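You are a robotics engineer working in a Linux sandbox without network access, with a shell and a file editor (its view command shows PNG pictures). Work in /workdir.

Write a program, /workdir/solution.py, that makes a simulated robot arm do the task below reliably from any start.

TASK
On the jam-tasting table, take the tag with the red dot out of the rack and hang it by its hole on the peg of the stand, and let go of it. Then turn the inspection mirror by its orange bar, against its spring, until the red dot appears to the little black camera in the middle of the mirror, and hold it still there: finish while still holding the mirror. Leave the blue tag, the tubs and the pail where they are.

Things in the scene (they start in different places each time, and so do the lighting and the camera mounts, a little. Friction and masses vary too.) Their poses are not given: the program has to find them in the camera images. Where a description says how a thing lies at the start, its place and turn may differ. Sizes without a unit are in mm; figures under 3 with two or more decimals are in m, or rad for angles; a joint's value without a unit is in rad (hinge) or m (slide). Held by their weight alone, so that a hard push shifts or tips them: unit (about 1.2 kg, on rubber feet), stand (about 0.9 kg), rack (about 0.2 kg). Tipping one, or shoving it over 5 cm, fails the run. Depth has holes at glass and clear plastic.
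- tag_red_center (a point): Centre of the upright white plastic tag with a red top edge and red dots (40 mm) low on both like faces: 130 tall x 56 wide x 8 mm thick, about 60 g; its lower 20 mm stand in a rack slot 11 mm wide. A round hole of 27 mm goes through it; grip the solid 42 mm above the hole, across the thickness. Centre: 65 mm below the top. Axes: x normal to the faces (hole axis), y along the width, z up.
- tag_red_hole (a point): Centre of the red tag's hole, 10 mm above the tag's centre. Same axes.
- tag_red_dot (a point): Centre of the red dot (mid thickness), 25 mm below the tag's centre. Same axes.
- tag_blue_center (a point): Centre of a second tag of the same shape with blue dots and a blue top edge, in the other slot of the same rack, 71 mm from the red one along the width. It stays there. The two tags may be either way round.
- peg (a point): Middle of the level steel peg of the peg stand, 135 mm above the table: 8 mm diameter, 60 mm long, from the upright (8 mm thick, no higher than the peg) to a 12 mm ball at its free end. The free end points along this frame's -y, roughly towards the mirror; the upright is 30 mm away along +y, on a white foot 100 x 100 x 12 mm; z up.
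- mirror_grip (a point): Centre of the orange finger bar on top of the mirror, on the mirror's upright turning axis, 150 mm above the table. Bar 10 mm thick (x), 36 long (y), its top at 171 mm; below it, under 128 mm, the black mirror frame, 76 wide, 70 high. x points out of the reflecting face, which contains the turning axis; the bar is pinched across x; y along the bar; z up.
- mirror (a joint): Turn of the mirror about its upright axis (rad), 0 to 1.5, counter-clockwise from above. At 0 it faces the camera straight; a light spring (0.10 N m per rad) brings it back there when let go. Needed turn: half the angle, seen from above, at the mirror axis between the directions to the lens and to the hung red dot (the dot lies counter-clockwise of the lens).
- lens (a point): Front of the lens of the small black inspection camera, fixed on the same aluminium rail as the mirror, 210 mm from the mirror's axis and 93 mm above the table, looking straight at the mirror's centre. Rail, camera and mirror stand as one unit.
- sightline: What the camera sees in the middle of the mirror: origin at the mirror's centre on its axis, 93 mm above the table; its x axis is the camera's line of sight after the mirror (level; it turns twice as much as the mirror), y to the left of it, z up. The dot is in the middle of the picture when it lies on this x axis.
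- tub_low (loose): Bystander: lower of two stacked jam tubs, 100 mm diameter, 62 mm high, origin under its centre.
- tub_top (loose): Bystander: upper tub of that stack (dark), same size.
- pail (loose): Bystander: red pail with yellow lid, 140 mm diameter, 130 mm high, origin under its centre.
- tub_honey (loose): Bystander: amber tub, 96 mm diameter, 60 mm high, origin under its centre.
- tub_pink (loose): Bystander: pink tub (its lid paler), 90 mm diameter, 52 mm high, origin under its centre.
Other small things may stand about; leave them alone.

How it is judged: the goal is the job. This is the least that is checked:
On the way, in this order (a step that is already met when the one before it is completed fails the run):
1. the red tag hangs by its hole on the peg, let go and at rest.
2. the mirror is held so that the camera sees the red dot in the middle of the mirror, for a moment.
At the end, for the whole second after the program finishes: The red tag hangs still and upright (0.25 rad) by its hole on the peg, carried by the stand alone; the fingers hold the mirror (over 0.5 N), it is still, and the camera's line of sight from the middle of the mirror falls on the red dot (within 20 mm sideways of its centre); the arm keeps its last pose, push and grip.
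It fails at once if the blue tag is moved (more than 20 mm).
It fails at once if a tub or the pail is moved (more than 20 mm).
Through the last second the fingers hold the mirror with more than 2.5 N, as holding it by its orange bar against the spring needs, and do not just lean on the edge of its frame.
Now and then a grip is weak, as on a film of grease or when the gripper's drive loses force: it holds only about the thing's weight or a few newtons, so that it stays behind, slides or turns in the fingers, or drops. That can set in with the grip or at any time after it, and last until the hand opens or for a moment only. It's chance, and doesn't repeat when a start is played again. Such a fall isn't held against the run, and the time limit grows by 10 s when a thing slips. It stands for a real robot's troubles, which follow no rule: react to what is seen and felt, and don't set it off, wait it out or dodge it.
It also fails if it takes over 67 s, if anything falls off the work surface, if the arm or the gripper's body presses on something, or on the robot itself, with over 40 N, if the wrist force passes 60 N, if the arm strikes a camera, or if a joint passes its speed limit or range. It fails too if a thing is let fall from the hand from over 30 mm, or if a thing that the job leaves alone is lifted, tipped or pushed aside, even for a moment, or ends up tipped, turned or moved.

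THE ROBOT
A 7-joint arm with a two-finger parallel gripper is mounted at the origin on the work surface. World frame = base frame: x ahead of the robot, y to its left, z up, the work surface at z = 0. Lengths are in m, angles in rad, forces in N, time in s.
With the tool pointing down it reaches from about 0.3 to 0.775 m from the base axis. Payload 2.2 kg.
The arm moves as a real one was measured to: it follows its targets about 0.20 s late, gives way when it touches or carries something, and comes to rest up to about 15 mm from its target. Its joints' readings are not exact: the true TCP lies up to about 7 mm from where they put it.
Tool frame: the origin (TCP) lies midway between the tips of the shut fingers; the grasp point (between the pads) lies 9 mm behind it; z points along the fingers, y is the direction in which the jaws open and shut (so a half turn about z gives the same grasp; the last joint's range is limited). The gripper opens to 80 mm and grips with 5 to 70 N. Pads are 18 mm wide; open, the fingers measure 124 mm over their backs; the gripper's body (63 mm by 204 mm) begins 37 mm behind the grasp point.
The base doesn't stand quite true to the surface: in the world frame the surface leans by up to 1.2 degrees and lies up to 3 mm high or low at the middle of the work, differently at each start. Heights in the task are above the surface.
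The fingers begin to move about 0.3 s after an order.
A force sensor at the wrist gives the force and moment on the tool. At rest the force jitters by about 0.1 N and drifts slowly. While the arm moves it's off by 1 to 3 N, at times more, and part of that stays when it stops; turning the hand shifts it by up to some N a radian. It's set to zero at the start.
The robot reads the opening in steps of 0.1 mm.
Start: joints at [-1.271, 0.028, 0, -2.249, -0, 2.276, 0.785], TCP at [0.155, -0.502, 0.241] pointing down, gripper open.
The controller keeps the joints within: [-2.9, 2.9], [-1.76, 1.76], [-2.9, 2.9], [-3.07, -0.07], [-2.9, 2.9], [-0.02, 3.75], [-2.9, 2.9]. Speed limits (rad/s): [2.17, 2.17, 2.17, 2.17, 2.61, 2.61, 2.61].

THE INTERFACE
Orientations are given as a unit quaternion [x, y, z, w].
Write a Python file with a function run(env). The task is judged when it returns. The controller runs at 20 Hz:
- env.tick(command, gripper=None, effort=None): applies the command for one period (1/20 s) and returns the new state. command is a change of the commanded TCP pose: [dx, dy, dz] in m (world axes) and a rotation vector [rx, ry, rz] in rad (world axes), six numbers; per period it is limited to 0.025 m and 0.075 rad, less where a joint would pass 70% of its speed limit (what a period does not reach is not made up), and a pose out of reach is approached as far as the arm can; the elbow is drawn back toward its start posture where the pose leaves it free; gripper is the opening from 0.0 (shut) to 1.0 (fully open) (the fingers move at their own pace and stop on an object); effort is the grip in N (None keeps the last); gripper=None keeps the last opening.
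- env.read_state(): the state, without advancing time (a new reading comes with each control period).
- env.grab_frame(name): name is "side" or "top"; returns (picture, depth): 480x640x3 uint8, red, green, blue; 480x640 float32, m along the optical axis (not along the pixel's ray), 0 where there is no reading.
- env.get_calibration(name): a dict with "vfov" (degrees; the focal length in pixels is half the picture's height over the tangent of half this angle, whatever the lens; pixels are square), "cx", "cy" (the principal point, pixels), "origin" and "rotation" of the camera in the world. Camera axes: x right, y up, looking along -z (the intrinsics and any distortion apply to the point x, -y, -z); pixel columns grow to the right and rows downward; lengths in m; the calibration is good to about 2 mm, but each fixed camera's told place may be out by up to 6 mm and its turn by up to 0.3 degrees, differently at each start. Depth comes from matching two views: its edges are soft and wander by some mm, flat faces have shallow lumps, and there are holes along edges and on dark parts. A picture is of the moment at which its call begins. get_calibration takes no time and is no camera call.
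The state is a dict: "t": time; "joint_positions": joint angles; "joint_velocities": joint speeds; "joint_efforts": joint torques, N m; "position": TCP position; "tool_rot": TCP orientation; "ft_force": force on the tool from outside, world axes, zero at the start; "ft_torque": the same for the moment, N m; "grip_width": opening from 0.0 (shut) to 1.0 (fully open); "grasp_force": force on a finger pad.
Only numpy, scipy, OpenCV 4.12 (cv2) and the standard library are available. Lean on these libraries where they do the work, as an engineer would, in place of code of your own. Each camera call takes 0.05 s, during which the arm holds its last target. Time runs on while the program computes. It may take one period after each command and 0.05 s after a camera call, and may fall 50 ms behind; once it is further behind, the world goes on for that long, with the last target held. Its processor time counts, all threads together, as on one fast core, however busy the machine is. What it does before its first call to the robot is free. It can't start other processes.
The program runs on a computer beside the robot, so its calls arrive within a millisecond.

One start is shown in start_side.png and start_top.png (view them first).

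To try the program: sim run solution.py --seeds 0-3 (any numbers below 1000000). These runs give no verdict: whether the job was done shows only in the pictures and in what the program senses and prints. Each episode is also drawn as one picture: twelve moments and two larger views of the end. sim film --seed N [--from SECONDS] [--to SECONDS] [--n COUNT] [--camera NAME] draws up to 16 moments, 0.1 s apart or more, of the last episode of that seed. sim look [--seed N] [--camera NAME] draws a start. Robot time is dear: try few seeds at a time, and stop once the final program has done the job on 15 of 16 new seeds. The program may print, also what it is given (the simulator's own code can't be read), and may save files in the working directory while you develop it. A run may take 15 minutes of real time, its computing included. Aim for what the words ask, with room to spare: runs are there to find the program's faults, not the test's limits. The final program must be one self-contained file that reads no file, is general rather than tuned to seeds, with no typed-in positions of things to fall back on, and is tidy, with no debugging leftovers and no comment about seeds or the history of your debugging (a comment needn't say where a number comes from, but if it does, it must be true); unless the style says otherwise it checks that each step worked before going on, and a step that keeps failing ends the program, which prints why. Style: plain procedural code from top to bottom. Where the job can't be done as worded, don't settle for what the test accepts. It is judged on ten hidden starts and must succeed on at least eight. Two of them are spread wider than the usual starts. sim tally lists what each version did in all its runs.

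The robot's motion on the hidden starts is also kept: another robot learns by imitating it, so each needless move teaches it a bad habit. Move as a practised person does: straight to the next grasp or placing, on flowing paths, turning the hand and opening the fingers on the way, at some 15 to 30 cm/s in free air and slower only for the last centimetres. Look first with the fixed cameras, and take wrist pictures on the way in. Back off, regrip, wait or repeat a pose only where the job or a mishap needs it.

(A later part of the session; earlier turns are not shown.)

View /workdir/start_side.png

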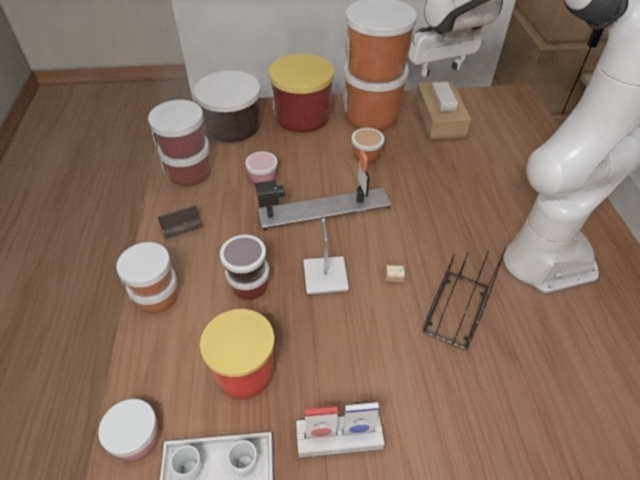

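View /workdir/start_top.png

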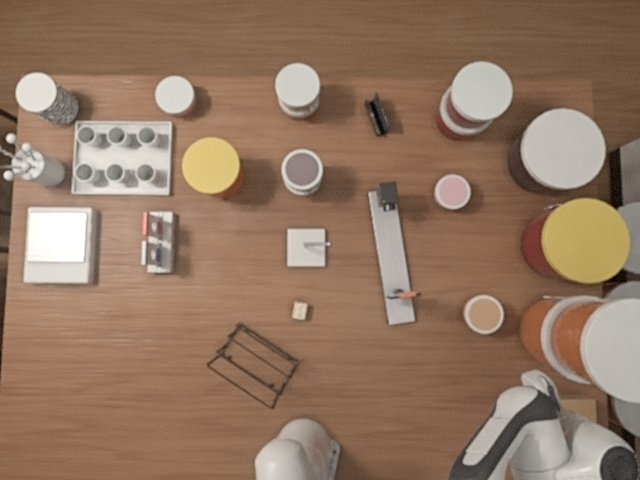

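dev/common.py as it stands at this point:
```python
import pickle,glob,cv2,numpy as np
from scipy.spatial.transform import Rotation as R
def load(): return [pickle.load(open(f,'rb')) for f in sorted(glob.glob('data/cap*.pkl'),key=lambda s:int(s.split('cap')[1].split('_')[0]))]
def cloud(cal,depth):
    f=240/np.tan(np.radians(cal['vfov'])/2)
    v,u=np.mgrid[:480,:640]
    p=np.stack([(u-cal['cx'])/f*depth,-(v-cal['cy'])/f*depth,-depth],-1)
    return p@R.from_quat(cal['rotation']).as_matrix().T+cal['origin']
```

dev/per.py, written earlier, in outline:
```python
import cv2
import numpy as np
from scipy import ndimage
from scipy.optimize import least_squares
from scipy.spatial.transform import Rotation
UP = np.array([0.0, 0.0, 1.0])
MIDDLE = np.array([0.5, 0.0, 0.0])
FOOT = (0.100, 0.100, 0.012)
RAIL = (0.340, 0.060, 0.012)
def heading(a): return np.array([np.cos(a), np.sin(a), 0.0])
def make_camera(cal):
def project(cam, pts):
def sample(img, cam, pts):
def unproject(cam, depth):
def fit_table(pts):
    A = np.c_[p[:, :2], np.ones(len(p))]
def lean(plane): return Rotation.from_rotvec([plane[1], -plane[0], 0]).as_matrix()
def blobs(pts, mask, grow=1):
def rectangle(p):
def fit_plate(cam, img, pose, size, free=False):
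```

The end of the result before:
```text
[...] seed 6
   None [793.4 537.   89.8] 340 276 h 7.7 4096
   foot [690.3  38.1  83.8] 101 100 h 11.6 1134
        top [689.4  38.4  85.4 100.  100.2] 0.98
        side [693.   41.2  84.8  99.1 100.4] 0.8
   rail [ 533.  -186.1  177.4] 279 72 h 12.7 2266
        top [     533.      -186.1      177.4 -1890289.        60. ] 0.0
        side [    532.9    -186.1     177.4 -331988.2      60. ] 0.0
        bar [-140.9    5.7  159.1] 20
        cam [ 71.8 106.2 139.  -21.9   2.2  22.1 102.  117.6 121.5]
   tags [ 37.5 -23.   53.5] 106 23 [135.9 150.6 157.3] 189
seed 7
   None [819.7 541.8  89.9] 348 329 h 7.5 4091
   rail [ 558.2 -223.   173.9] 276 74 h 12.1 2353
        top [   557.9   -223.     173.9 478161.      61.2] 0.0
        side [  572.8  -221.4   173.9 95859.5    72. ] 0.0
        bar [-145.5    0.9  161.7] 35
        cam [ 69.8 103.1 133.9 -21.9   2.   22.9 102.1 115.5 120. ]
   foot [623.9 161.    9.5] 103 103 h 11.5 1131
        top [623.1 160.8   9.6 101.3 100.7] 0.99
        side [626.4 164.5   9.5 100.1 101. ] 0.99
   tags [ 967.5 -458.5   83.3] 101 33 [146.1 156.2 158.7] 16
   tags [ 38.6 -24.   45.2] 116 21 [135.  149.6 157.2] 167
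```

```bash
cd /workdir; sed -i 's/^RAIL = .*/RAIL = (0.356, 0.070, 0.012)\nAXIS_ON_RAIL = -0.098\nTAG_TOP = 0.134/' dev/per.py; cat >> dev/per.py <<'E'

class Failed(Exception): pass
def wrap(a, period=2*np.pi): return (a + period/2) % period - period/2
def frame(yaw): return Rotation.from_rotvec(yaw * UP).as_matrix()
def redness(img): return (img[..., 0] - img[..., 1] - 1.5*np.abs(img[..., 1] - img[..., 2])) / (img[..., 0] + 10)

def find_stand(img, pts):
    h = pts[..., 2]
    high = pts[(h > 0.105) & (h < 0.15)]
    best = None
    for b in blobs(pts, (img[..., 2] > 0.8 * img[..., 0]) & (h > 0.004) & (h < 0.022), 3):
        pose, long, short = rectangle(b)
        if abs(long - 0.1) < 0.02 and abs(short - 0.1) < 0.025:
            for yaw in pose[2] + np.arange(4) * np.pi / 2:
                p = (high - [*pose[:2], 0]) @ frame(yaw)
                n = np.sum((abs(p[:, 0] - 0.04) < 0.025) & (abs(p[:, 1]) < 0.012))
                if best is None or n > best[0]:
                    best = n, np.r_[pose[:2], wrap(yaw)]
    return best

def find_tags(pts):
    h = pts[..., 2]
    tall = np.uint8(h > 0.112)
    bulky = cv2.dilate(cv2.morphologyEx(cv2.morphologyEx(tall, cv2.MORPH_CLOSE, np.ones((3, 3))), cv2.MORPH_OPEN, np.ones((13, 13))), np.ones((7, 7)))
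    out=[]
    for b in blobs(pts, (tall > bulky) & (h < 0.15), 13):
        pose, long, short = rectangle(b)
        if 0.105 < long < 0.145 and short < 0.03 and len(b) > 60:
            out.append((pose,long,short,b))
    return out
E
cat > dev/v4.py <<'E'
import sys; sys.path.insert(0,'dev')
from common import load
from per import *
np.set_printoptions(precision=1,suppress=True,linewidth=200)
S=np.array([1000,1000,57.3,1000,1000])
rows=[]
for i,d in enumerate(load()):
  V={}
  for n in ('top','side'):
    im=np.mean([f[0] for f in d[n]],0,dtype=np.float32); ds=np.array([f[1] for f in d[n]]); dp=np.float32(ds.sum(0)/np.maximum((ds>0).sum(0),1))
    cam=make_camera(d['cal_'+n]); pl=fit_table(unproject(cam,dp)); L=lean(pl)
    cam['o']=L.T@(cam['o']-MIDDLE-pl[2]*UP)+MIDDLE; cam['R']=L.T@cam['R']
    V[n]=cam,im,unproject(cam,dp)
  cam,im,P=V['top']; h=P[...,2]
  n_,st=find_stand(im,P)
  print('seed',i,n_,st*S[:3])
  F={n:fit_plate(*V[n][:2],st,FOOT) for n in V}
  for n in V: print('    ',n,F[n][0]*S[:3],F[n][1])
  T=find_tags(P)
  for q,a,w,b in T: print('   tags',q*S[:3],round(a*1000),round(w*1000),np.percentile(b[:,2],[50,80,95])*1000,len(b))
  q=T[0][0]
  row=[]
  for n in V:
    cam,im,P=V[n]
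    def crop(c,pts,r=40,k=6):
      uv=project(cam,c); x0,y0=(uv-r).astype(int)
      a=cv2.warpAffine(im,np.float32([[k,0,-k*x0],[0,k,-k*y0]]),(2*r*k,2*r*k),flags=cv2.INTER_CUBIC)[...,::-1].clip(0,255).astype(np.uint8).copy()
      for p in (project(cam,pts)-[x0,y0])*k: cv2.circle(a,tuple(p.astype(int)),2,(0,255,0),-1)
      return a
    s=F[n][0]; o=np.r_[s[:2],0]
    pts=np.array([[.05,.05,.012],[.05,-.05,.012],[-.05,.05,.012],[-.05,-.05,.012],[0,0,.012],[0,0,.135],[.06,0,.135]])@frame(s[2]).T+o
    row.append(crop(o+[0,-.02,.07],pts,48,5))
    o=np.r_[q[:2]+s[:2]-F['top'][0][:2],0]
    pts=np.array([[a,b,TAG_TOP] for a in (-.0635,-.0075,.0075,.0635) for b in (-.004,.004)])@frame(q[2]).T+o
    row.append(crop(o+[0,0,.07],pts,48,5))
  rows.append(np.hstack(row))
cv2.imwrite('pics/a.png',np.vstack(rows[:4]));cv2.imwrite('pics/b.png',np.vstack(rows[4:]))
E
python3 dev/v4.py
```

View /workdir/pics/a.png

```text
seed 0 45 [504.3 236.  -83.7]
     top [503.8 234.8 -83.6] 1.0
     side [496.  237.1 -83.3] 0.8125
   tags [422.2 438.9   4.8] 123 16 [125.5 131.3 133.4] 283
seed 1 32 [ 660.4  154.3 -102.1]
     top [ 659.8  154.  -102.7] 0.9791666666666666
     side [ 663.4  162.8 -102.4] 0.7604166666666666
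   tags [498.6 272.1 141.3] 124 15 [123.6 129.  131. ] 201
seed 2 20 [593.  209.3 -92.8]
     top [591.6 208.7 -92.5] 0.96875
     side [596.6 200.4 -92.5] 0.9895833333333334
   tags [426.1 381.1  20.1] 125 15 [125.1 130.3 132.3] 238
seed 3 30 [507.6  69.7 -99. ]
     top [507.   69.1 -99.8] 0.96875
     side [511.   70.4 -99.3] 0.9791666666666666
   tags [604.  218.2   7.5] 125 12 [123.5 128.9 130.5] 181
seed 4 34 [ 579.7   52.5 -100.1]
     top [579.1  52.7 -99.8] 0.96875
     side [579.7  60.8 -99.9] 0.7604166666666666
   tags [619.9 271.1 174.3] 120 14 [123.7 129.6 131.8] 185
seed 5 37 [ 589.2    8.1 -103.9]
     top [ 588.3    8.4 -103.3] 0.9895833333333334
     side [ 590.6   12.9 -102.8] 0.75
   tags [468.3 300.3 140.8] 123 15 [124.9 129.3 130.9] 201
seed 6 33 [690.3  38.1 -96.2]
     top [689.4  38.4 -94.6] 0.9895833333333334
     side [693.1  41.7 -95.2] 0.8229166666666666
   tags [463.3 366.1  18.4] 126 14 [124.1 129.3 131.4] 237
seed 7 46 [623.9 161.  -80.5]
     top [623.  160.8 -80.4] 0.9895833333333334
     side [626.5 165.  -80.5] 0.9895833333333334
   tags [438.7 331.9 177.8] 123 15 [124.9 129.9 132. ] 236
```

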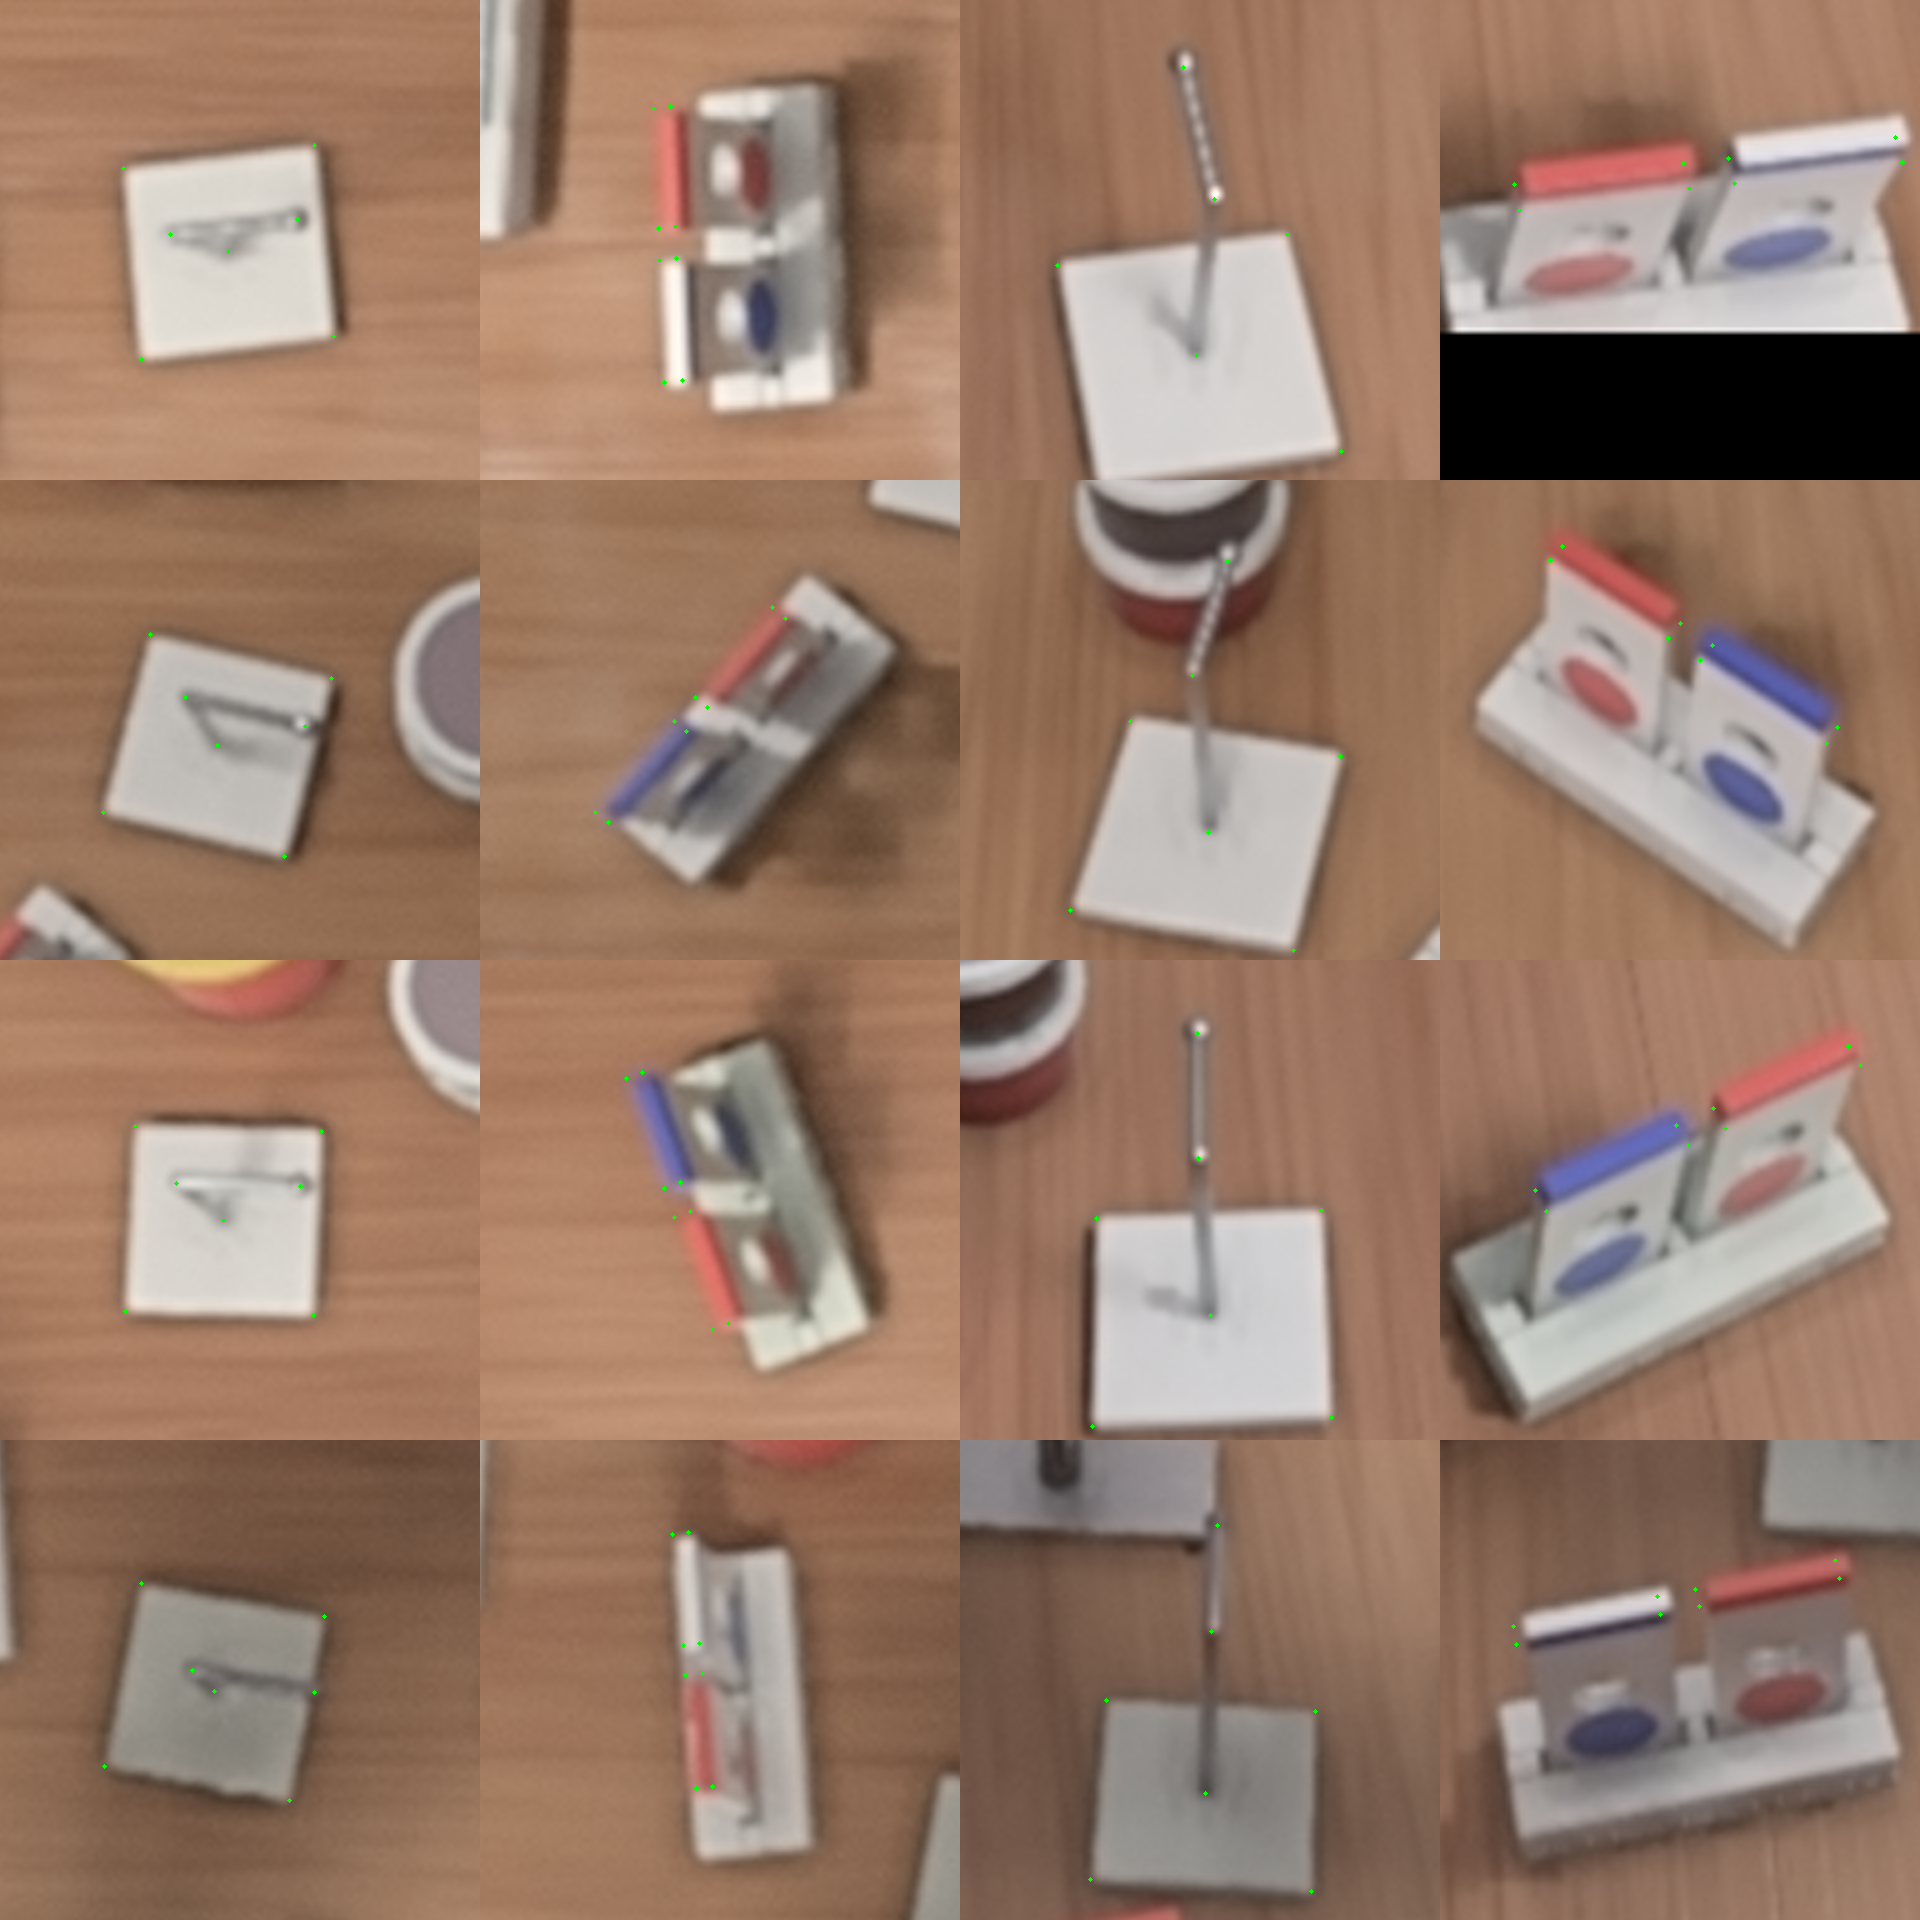

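```bash
cd /workdir; cat > dev/log.py <<'E'
import pickle, os, time, numpy as np
class Log:
    def __init__(s,env): s.env=env; s.rec=[]; s.frames=[]; s.notes=[]; s.cal={n:env.get_calibration(n) for n in ('top','side')}; s.MotionError=env.MotionError
    def tick(s,c,gripper=None,effort=None):
        st=s.env.tick(c,gripper=gripper,effort=effort); s.rec.append((np.array(c),gripper,effort,st)); return st
    def read_state(s): return s.env.read_state()
    def get_calibration(s,n): return s.cal[n]
    def grab_frame(s,n):
        st=s.env.read_state(); f=s.env.grab_frame(n); s.frames.append((n,st,f)); return f
    def save(s,tag):
        os.makedirs('/workdir/logs',exist_ok=True)
        fn='/workdir/logs/%s_%d.pkl'%(tag,int(abs(s.cal['top']['origin'][0])*1e6))
        pickle.dump(dict(rec=s.rec,frames=s.frames,cal=s.cal,notes=s.notes),open(fn,'wb')); print(fn)
E
cat > dev/exp1.py <<'E'
exec(open('/workdir/dev/per.py').read()); exec(open('/workdir/dev/log.py').read())
from scipy.interpolate import BSpline
np.set_printoptions(precision=4,suppress=True)
def run(env):
    env=Log(env)
    try: main(env)
    finally: env.save('exp1')
def down(yaw): return Rotation.from_rotvec(yaw*UP)*Rotation.from_rotvec([np.pi,0,0])
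def main(env):
    V={};pls=[]
    for n in ('top','side'):
        fr=[env.grab_frame(n) for _ in range(3)]
        im=np.mean([f[0] for f in fr],0,dtype=np.float32); ds=np.array([f[1] for f in fr]); dp=np.float32(ds.sum(0)/np.maximum((ds>0).sum(0),1))
        cam=make_camera(env.get_calibration(n)); pl=fit_table(unproject(cam,dp)); L=lean(pl); pls.append(pl)
        cam['o']=L.T@(cam['o']-MIDDLE-pl[2]*UP)+MIDDLE; cam['R']=L.T@cam['R']
        V[n]=cam,im,unproject(cam,dp)
    pl=np.mean(pls,0); L=lean(pl); LR=Rotation.from_matrix(L)
    cam,im,P=V['top']; _,st=find_stand(im,P)
    F={n:fit_plate(*V[n][:2],st,FOOT)[0] for n in V}; st=(F['top']+F['side'])/2
    q,_,_,b=find_tags(P)[0]; off=np.r_[(st-F['top'])[:2],0]
    c=[np.r_[q[:2],TAG_TOP]+s*.0355*heading(q[2]) for s in (-1,1)]
    tag=max(c,key=lambda p:sample(redness(im),cam,p[None])[0])+off
    bar=P[(P[...,2]>.155)&(P[...,2]<.18)&(abs(P[...,1]+.2)<.2)&(abs(P[...,0]-.5)<.2)&(im[...,0]>1.4*im[...,2])]; bar=np.median(bar,0)+off
    print(tag,st,bar,env.read_state()['t'])
    s=env.read_state()
    A=dict(cp=s['position'].copy(),cr=Rotation.from_quat(s['tool_rot']),b=np.zeros(3),br=np.zeros(3))
    A['p']=L.T@(A['cp']-MIDDLE-pl[2]*UP)+MIDDLE; A['r']=LR.inv()*A['cr']
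    def step(p,r,g=None,e=None,gain=0):
        A['p'],A['r']=p,r
        pw=L@(p-MIDDLE)+MIDDLE+pl[2]*UP; rw=LR*r
        s=env.read_state()
        A['b']+=gain*(pw-s['position']); A['br']+=gain*(rw*Rotation.from_quat(s['tool_rot']).inv()).as_rotvec()
        tp=pw+A['b']; tr=Rotation.from_rotvec(A['br'])*rw
        c=np.r_[tp-A['cp'],(tr*A['cr'].inv()).as_rotvec()]; A['cp'],A['cr']=tp,tr
        env.notes.append((pw,rw.as_quat(),tp,tr.as_quat()))
        return env.tick(c,g,e)
    def move(via,r,T,g=None,settle=True):
        pts=np.array([A['p']]+via); k=min(2,len(pts)-1); n=len(pts)
        sp=BSpline(np.r_[[0]*k,np.linspace(0,1,n-k+1),[1]*k],pts,k); r0=A['r']; dr=(r*r0.inv()).as_rotvec()
        for u in np.linspace(0,1,int(T*20)+1)[1:]:
            u=u**3*(10-15*u+6*u*u); step(sp(u),Rotation.from_rotvec(dr*u)*r0,g)
        if settle:
            for i in range(8): s=step(A['p'],r)
            print('open',(s['position']-env.notes[-1][0])*1000,end=' ')
            for i in range(16): s=step(A['p'],r,gain=.15)
            print('closed',(s['position']-env.notes[-1][0])*1000,(Rotation.from_quat(s['tool_rot'])*(LR*r).inv()).as_rotvec(),'b',A['b']*1000,s['ft_force'],s['t'])
    def pics(): env.grab_frame('top'); env.grab_frame('side')
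    r=down(wrap(q[2],np.pi))
    move([np.array([.45,-.25,.27]),tag+[0,-.1,.1],tag+.03*UP],r,4,.5); pics()
    move([tag-.026*UP],r,.8); pics()
    for i in range(20): s=step(A['p'],r,0.,30)
    print(s['grip_width']*80,s['grasp_force'],s['ft_force']); pics()
    move([tag+.13*UP],r,1.2); pics()
    e=heading(st[2]); r=down(wrap(st[2]+np.pi/2)); ball=np.r_[st[:2],.135]+.062*e
    hold=ball+e*.024+.029*UP
    move([hold+.1*UP],r,1.8); pics()
    rp=Rotation.from_rotvec(.3*heading(st[2]+np.pi/2))*r
    move([hold+.1*UP],rp,.8); pics()
    move([hold],r,1.2); pics()
    move([hold-.05*e],r,1.5); pics()
    move([A['p']-.007*UP],r,.5); pics()
    for i in range(20): s=step(A['p'],r,.45)
    move([A['p']+.09*UP],r,.8,settle=False)
    r=down(-np.pi/2-.1)
    move([bar*[1,1,0]+.24*UP,bar*[1,1,0]+.19*UP],r,2.2);pics()
    move([bar*[1,1,0]+.142*UP],r,.8);pics()
    for i in range(20): s=step(A['p'],r,0.,30)
    print(s['grip_width']*80,s['grasp_force'],s['ft_force'],s['ft_torque']); pics()
    move([A['p']],down(-np.pi/2+.6),1.5);pics()
    for ax in range(2):
      p0=A['p']
      for d in (.004,-.004,0): move([p0+np.eye(3)[ax]*d],A['r'],.4,settle=False); [step(A['p'],A['r']) for i in range(8)]; s=env.read_state(); print(ax,d,s['position'],s['ft_force'],s['ft_torque'])
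E
sim run dev/exp1.py --seeds 7; ls pics
```

```text
seed 7: stopped at 18.83 s: the force at the wrist passed 60 N (18.83 s)
  peaks (forces smoothed over 0.04 s; joint_speed as a share of its limit): {'wrist_N': 60.92, 'joint_speed': 0.34}
  printed:
    [0.4048 0.3369 0.134 ] [ 0.6247  0.1629 -1.4038] [ 0.4145 -0.2047  0.1616] 0.3
    open [-4.1184 -5.1559 -0.8408] closed [ 1.0385 -0.3168  0.4883] [-0.0068 -0.0089  0.0017] b [3.8995 6.9412 0.2125] [-3.0383  1.3457 -0.0447] 5.5
    open [ 1.0163  2.459  -2.0903] closed [ 2.3009  1.2521 -2.3464] [-0.0037 -0.0026  0.0018] b [0.3671 2.3989 6.507 ] [-2.6612  1.6553  0.3473] 7.6
    7.79527950310559 29.987085163593292 [-2.6679  1.3921 -0.0321]
    open [3.9605 0.317  0.3941] closed [-1.0918 -0.715  -0.2696] [-0.0001  0.0024 -0.0002] b [-2.5888  3.525   7.8671] [-2.7794  1.4377 -0.6367] 11.2
    open [-5.4332  1.8766  3.4921] closed [-1.4082  0.3062 -0.3237] [ 0.0055  0.0132 -0.0028] b [6.8054 1.3201 2.4806] [-3.4184  0.814  -0.8361] 14.3
    open [ 3.4785 -1.587  -2.5891] closed [ 1.384  -0.2351 -1.5154] [0.0028 0.0007 0.0031] b [0.8575 3.2789 7.5075] [-3.3621  0.2223 -0.0651] 16.4
    open [15.6887  3.5777 67.9762] /workdir/logs/exp1_390222.pkl
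seed 7 drawn, picture: /workdir/pics/film_9_7.png
1 run
H.png
a.png
b.png
film_9_7.png
m_side.png
m_top.png
o.png
r.png
r_side.png
r_top.png
z_side.png
z_top.png
```

View /workdir/pics/film_9_7.png

```bash
cd /workdir; cat > dev/v5.py <<'E'
import sys; sys.path.insert(0,'dev')
from per import *
import pickle
d=pickle.load(open(sys.argv[1],'rb'))
rows={'top':[],'side':[]}
for n,st,(im,dp) in d['frames'][6:]:
    cam=make_camera(d['cal'][n]); r=80;k=2
    x0,y0=(project(cam,st['position']+[0,0,.0])-r).astype(int)
    M=np.float32([[k,0,-k*x0],[0,k,-k*y0]])
    h=np.nan_to_num(unproject(cam,dp)[...,2]-st['position'][2],nan=-1)
    hh=cv2.applyColorMap(np.clip((h+.12)/.3*255,0,255).astype(np.uint8),cv2.COLORMAP_TURBO)
    rows[n].append(np.vstack([cv2.warpAffine(a,M,(2*r*k,2*r*k),flags=cv2.INTER_CUBIC) for a in (im[...,::-1],hh)]))
cv2.imwrite('pics/a.png',np.vstack([np.hstack(v) for v in rows.values()]))
E
python3 dev/v5.py logs/exp1_390222.pkl
```

View /workdir/pics/a.png

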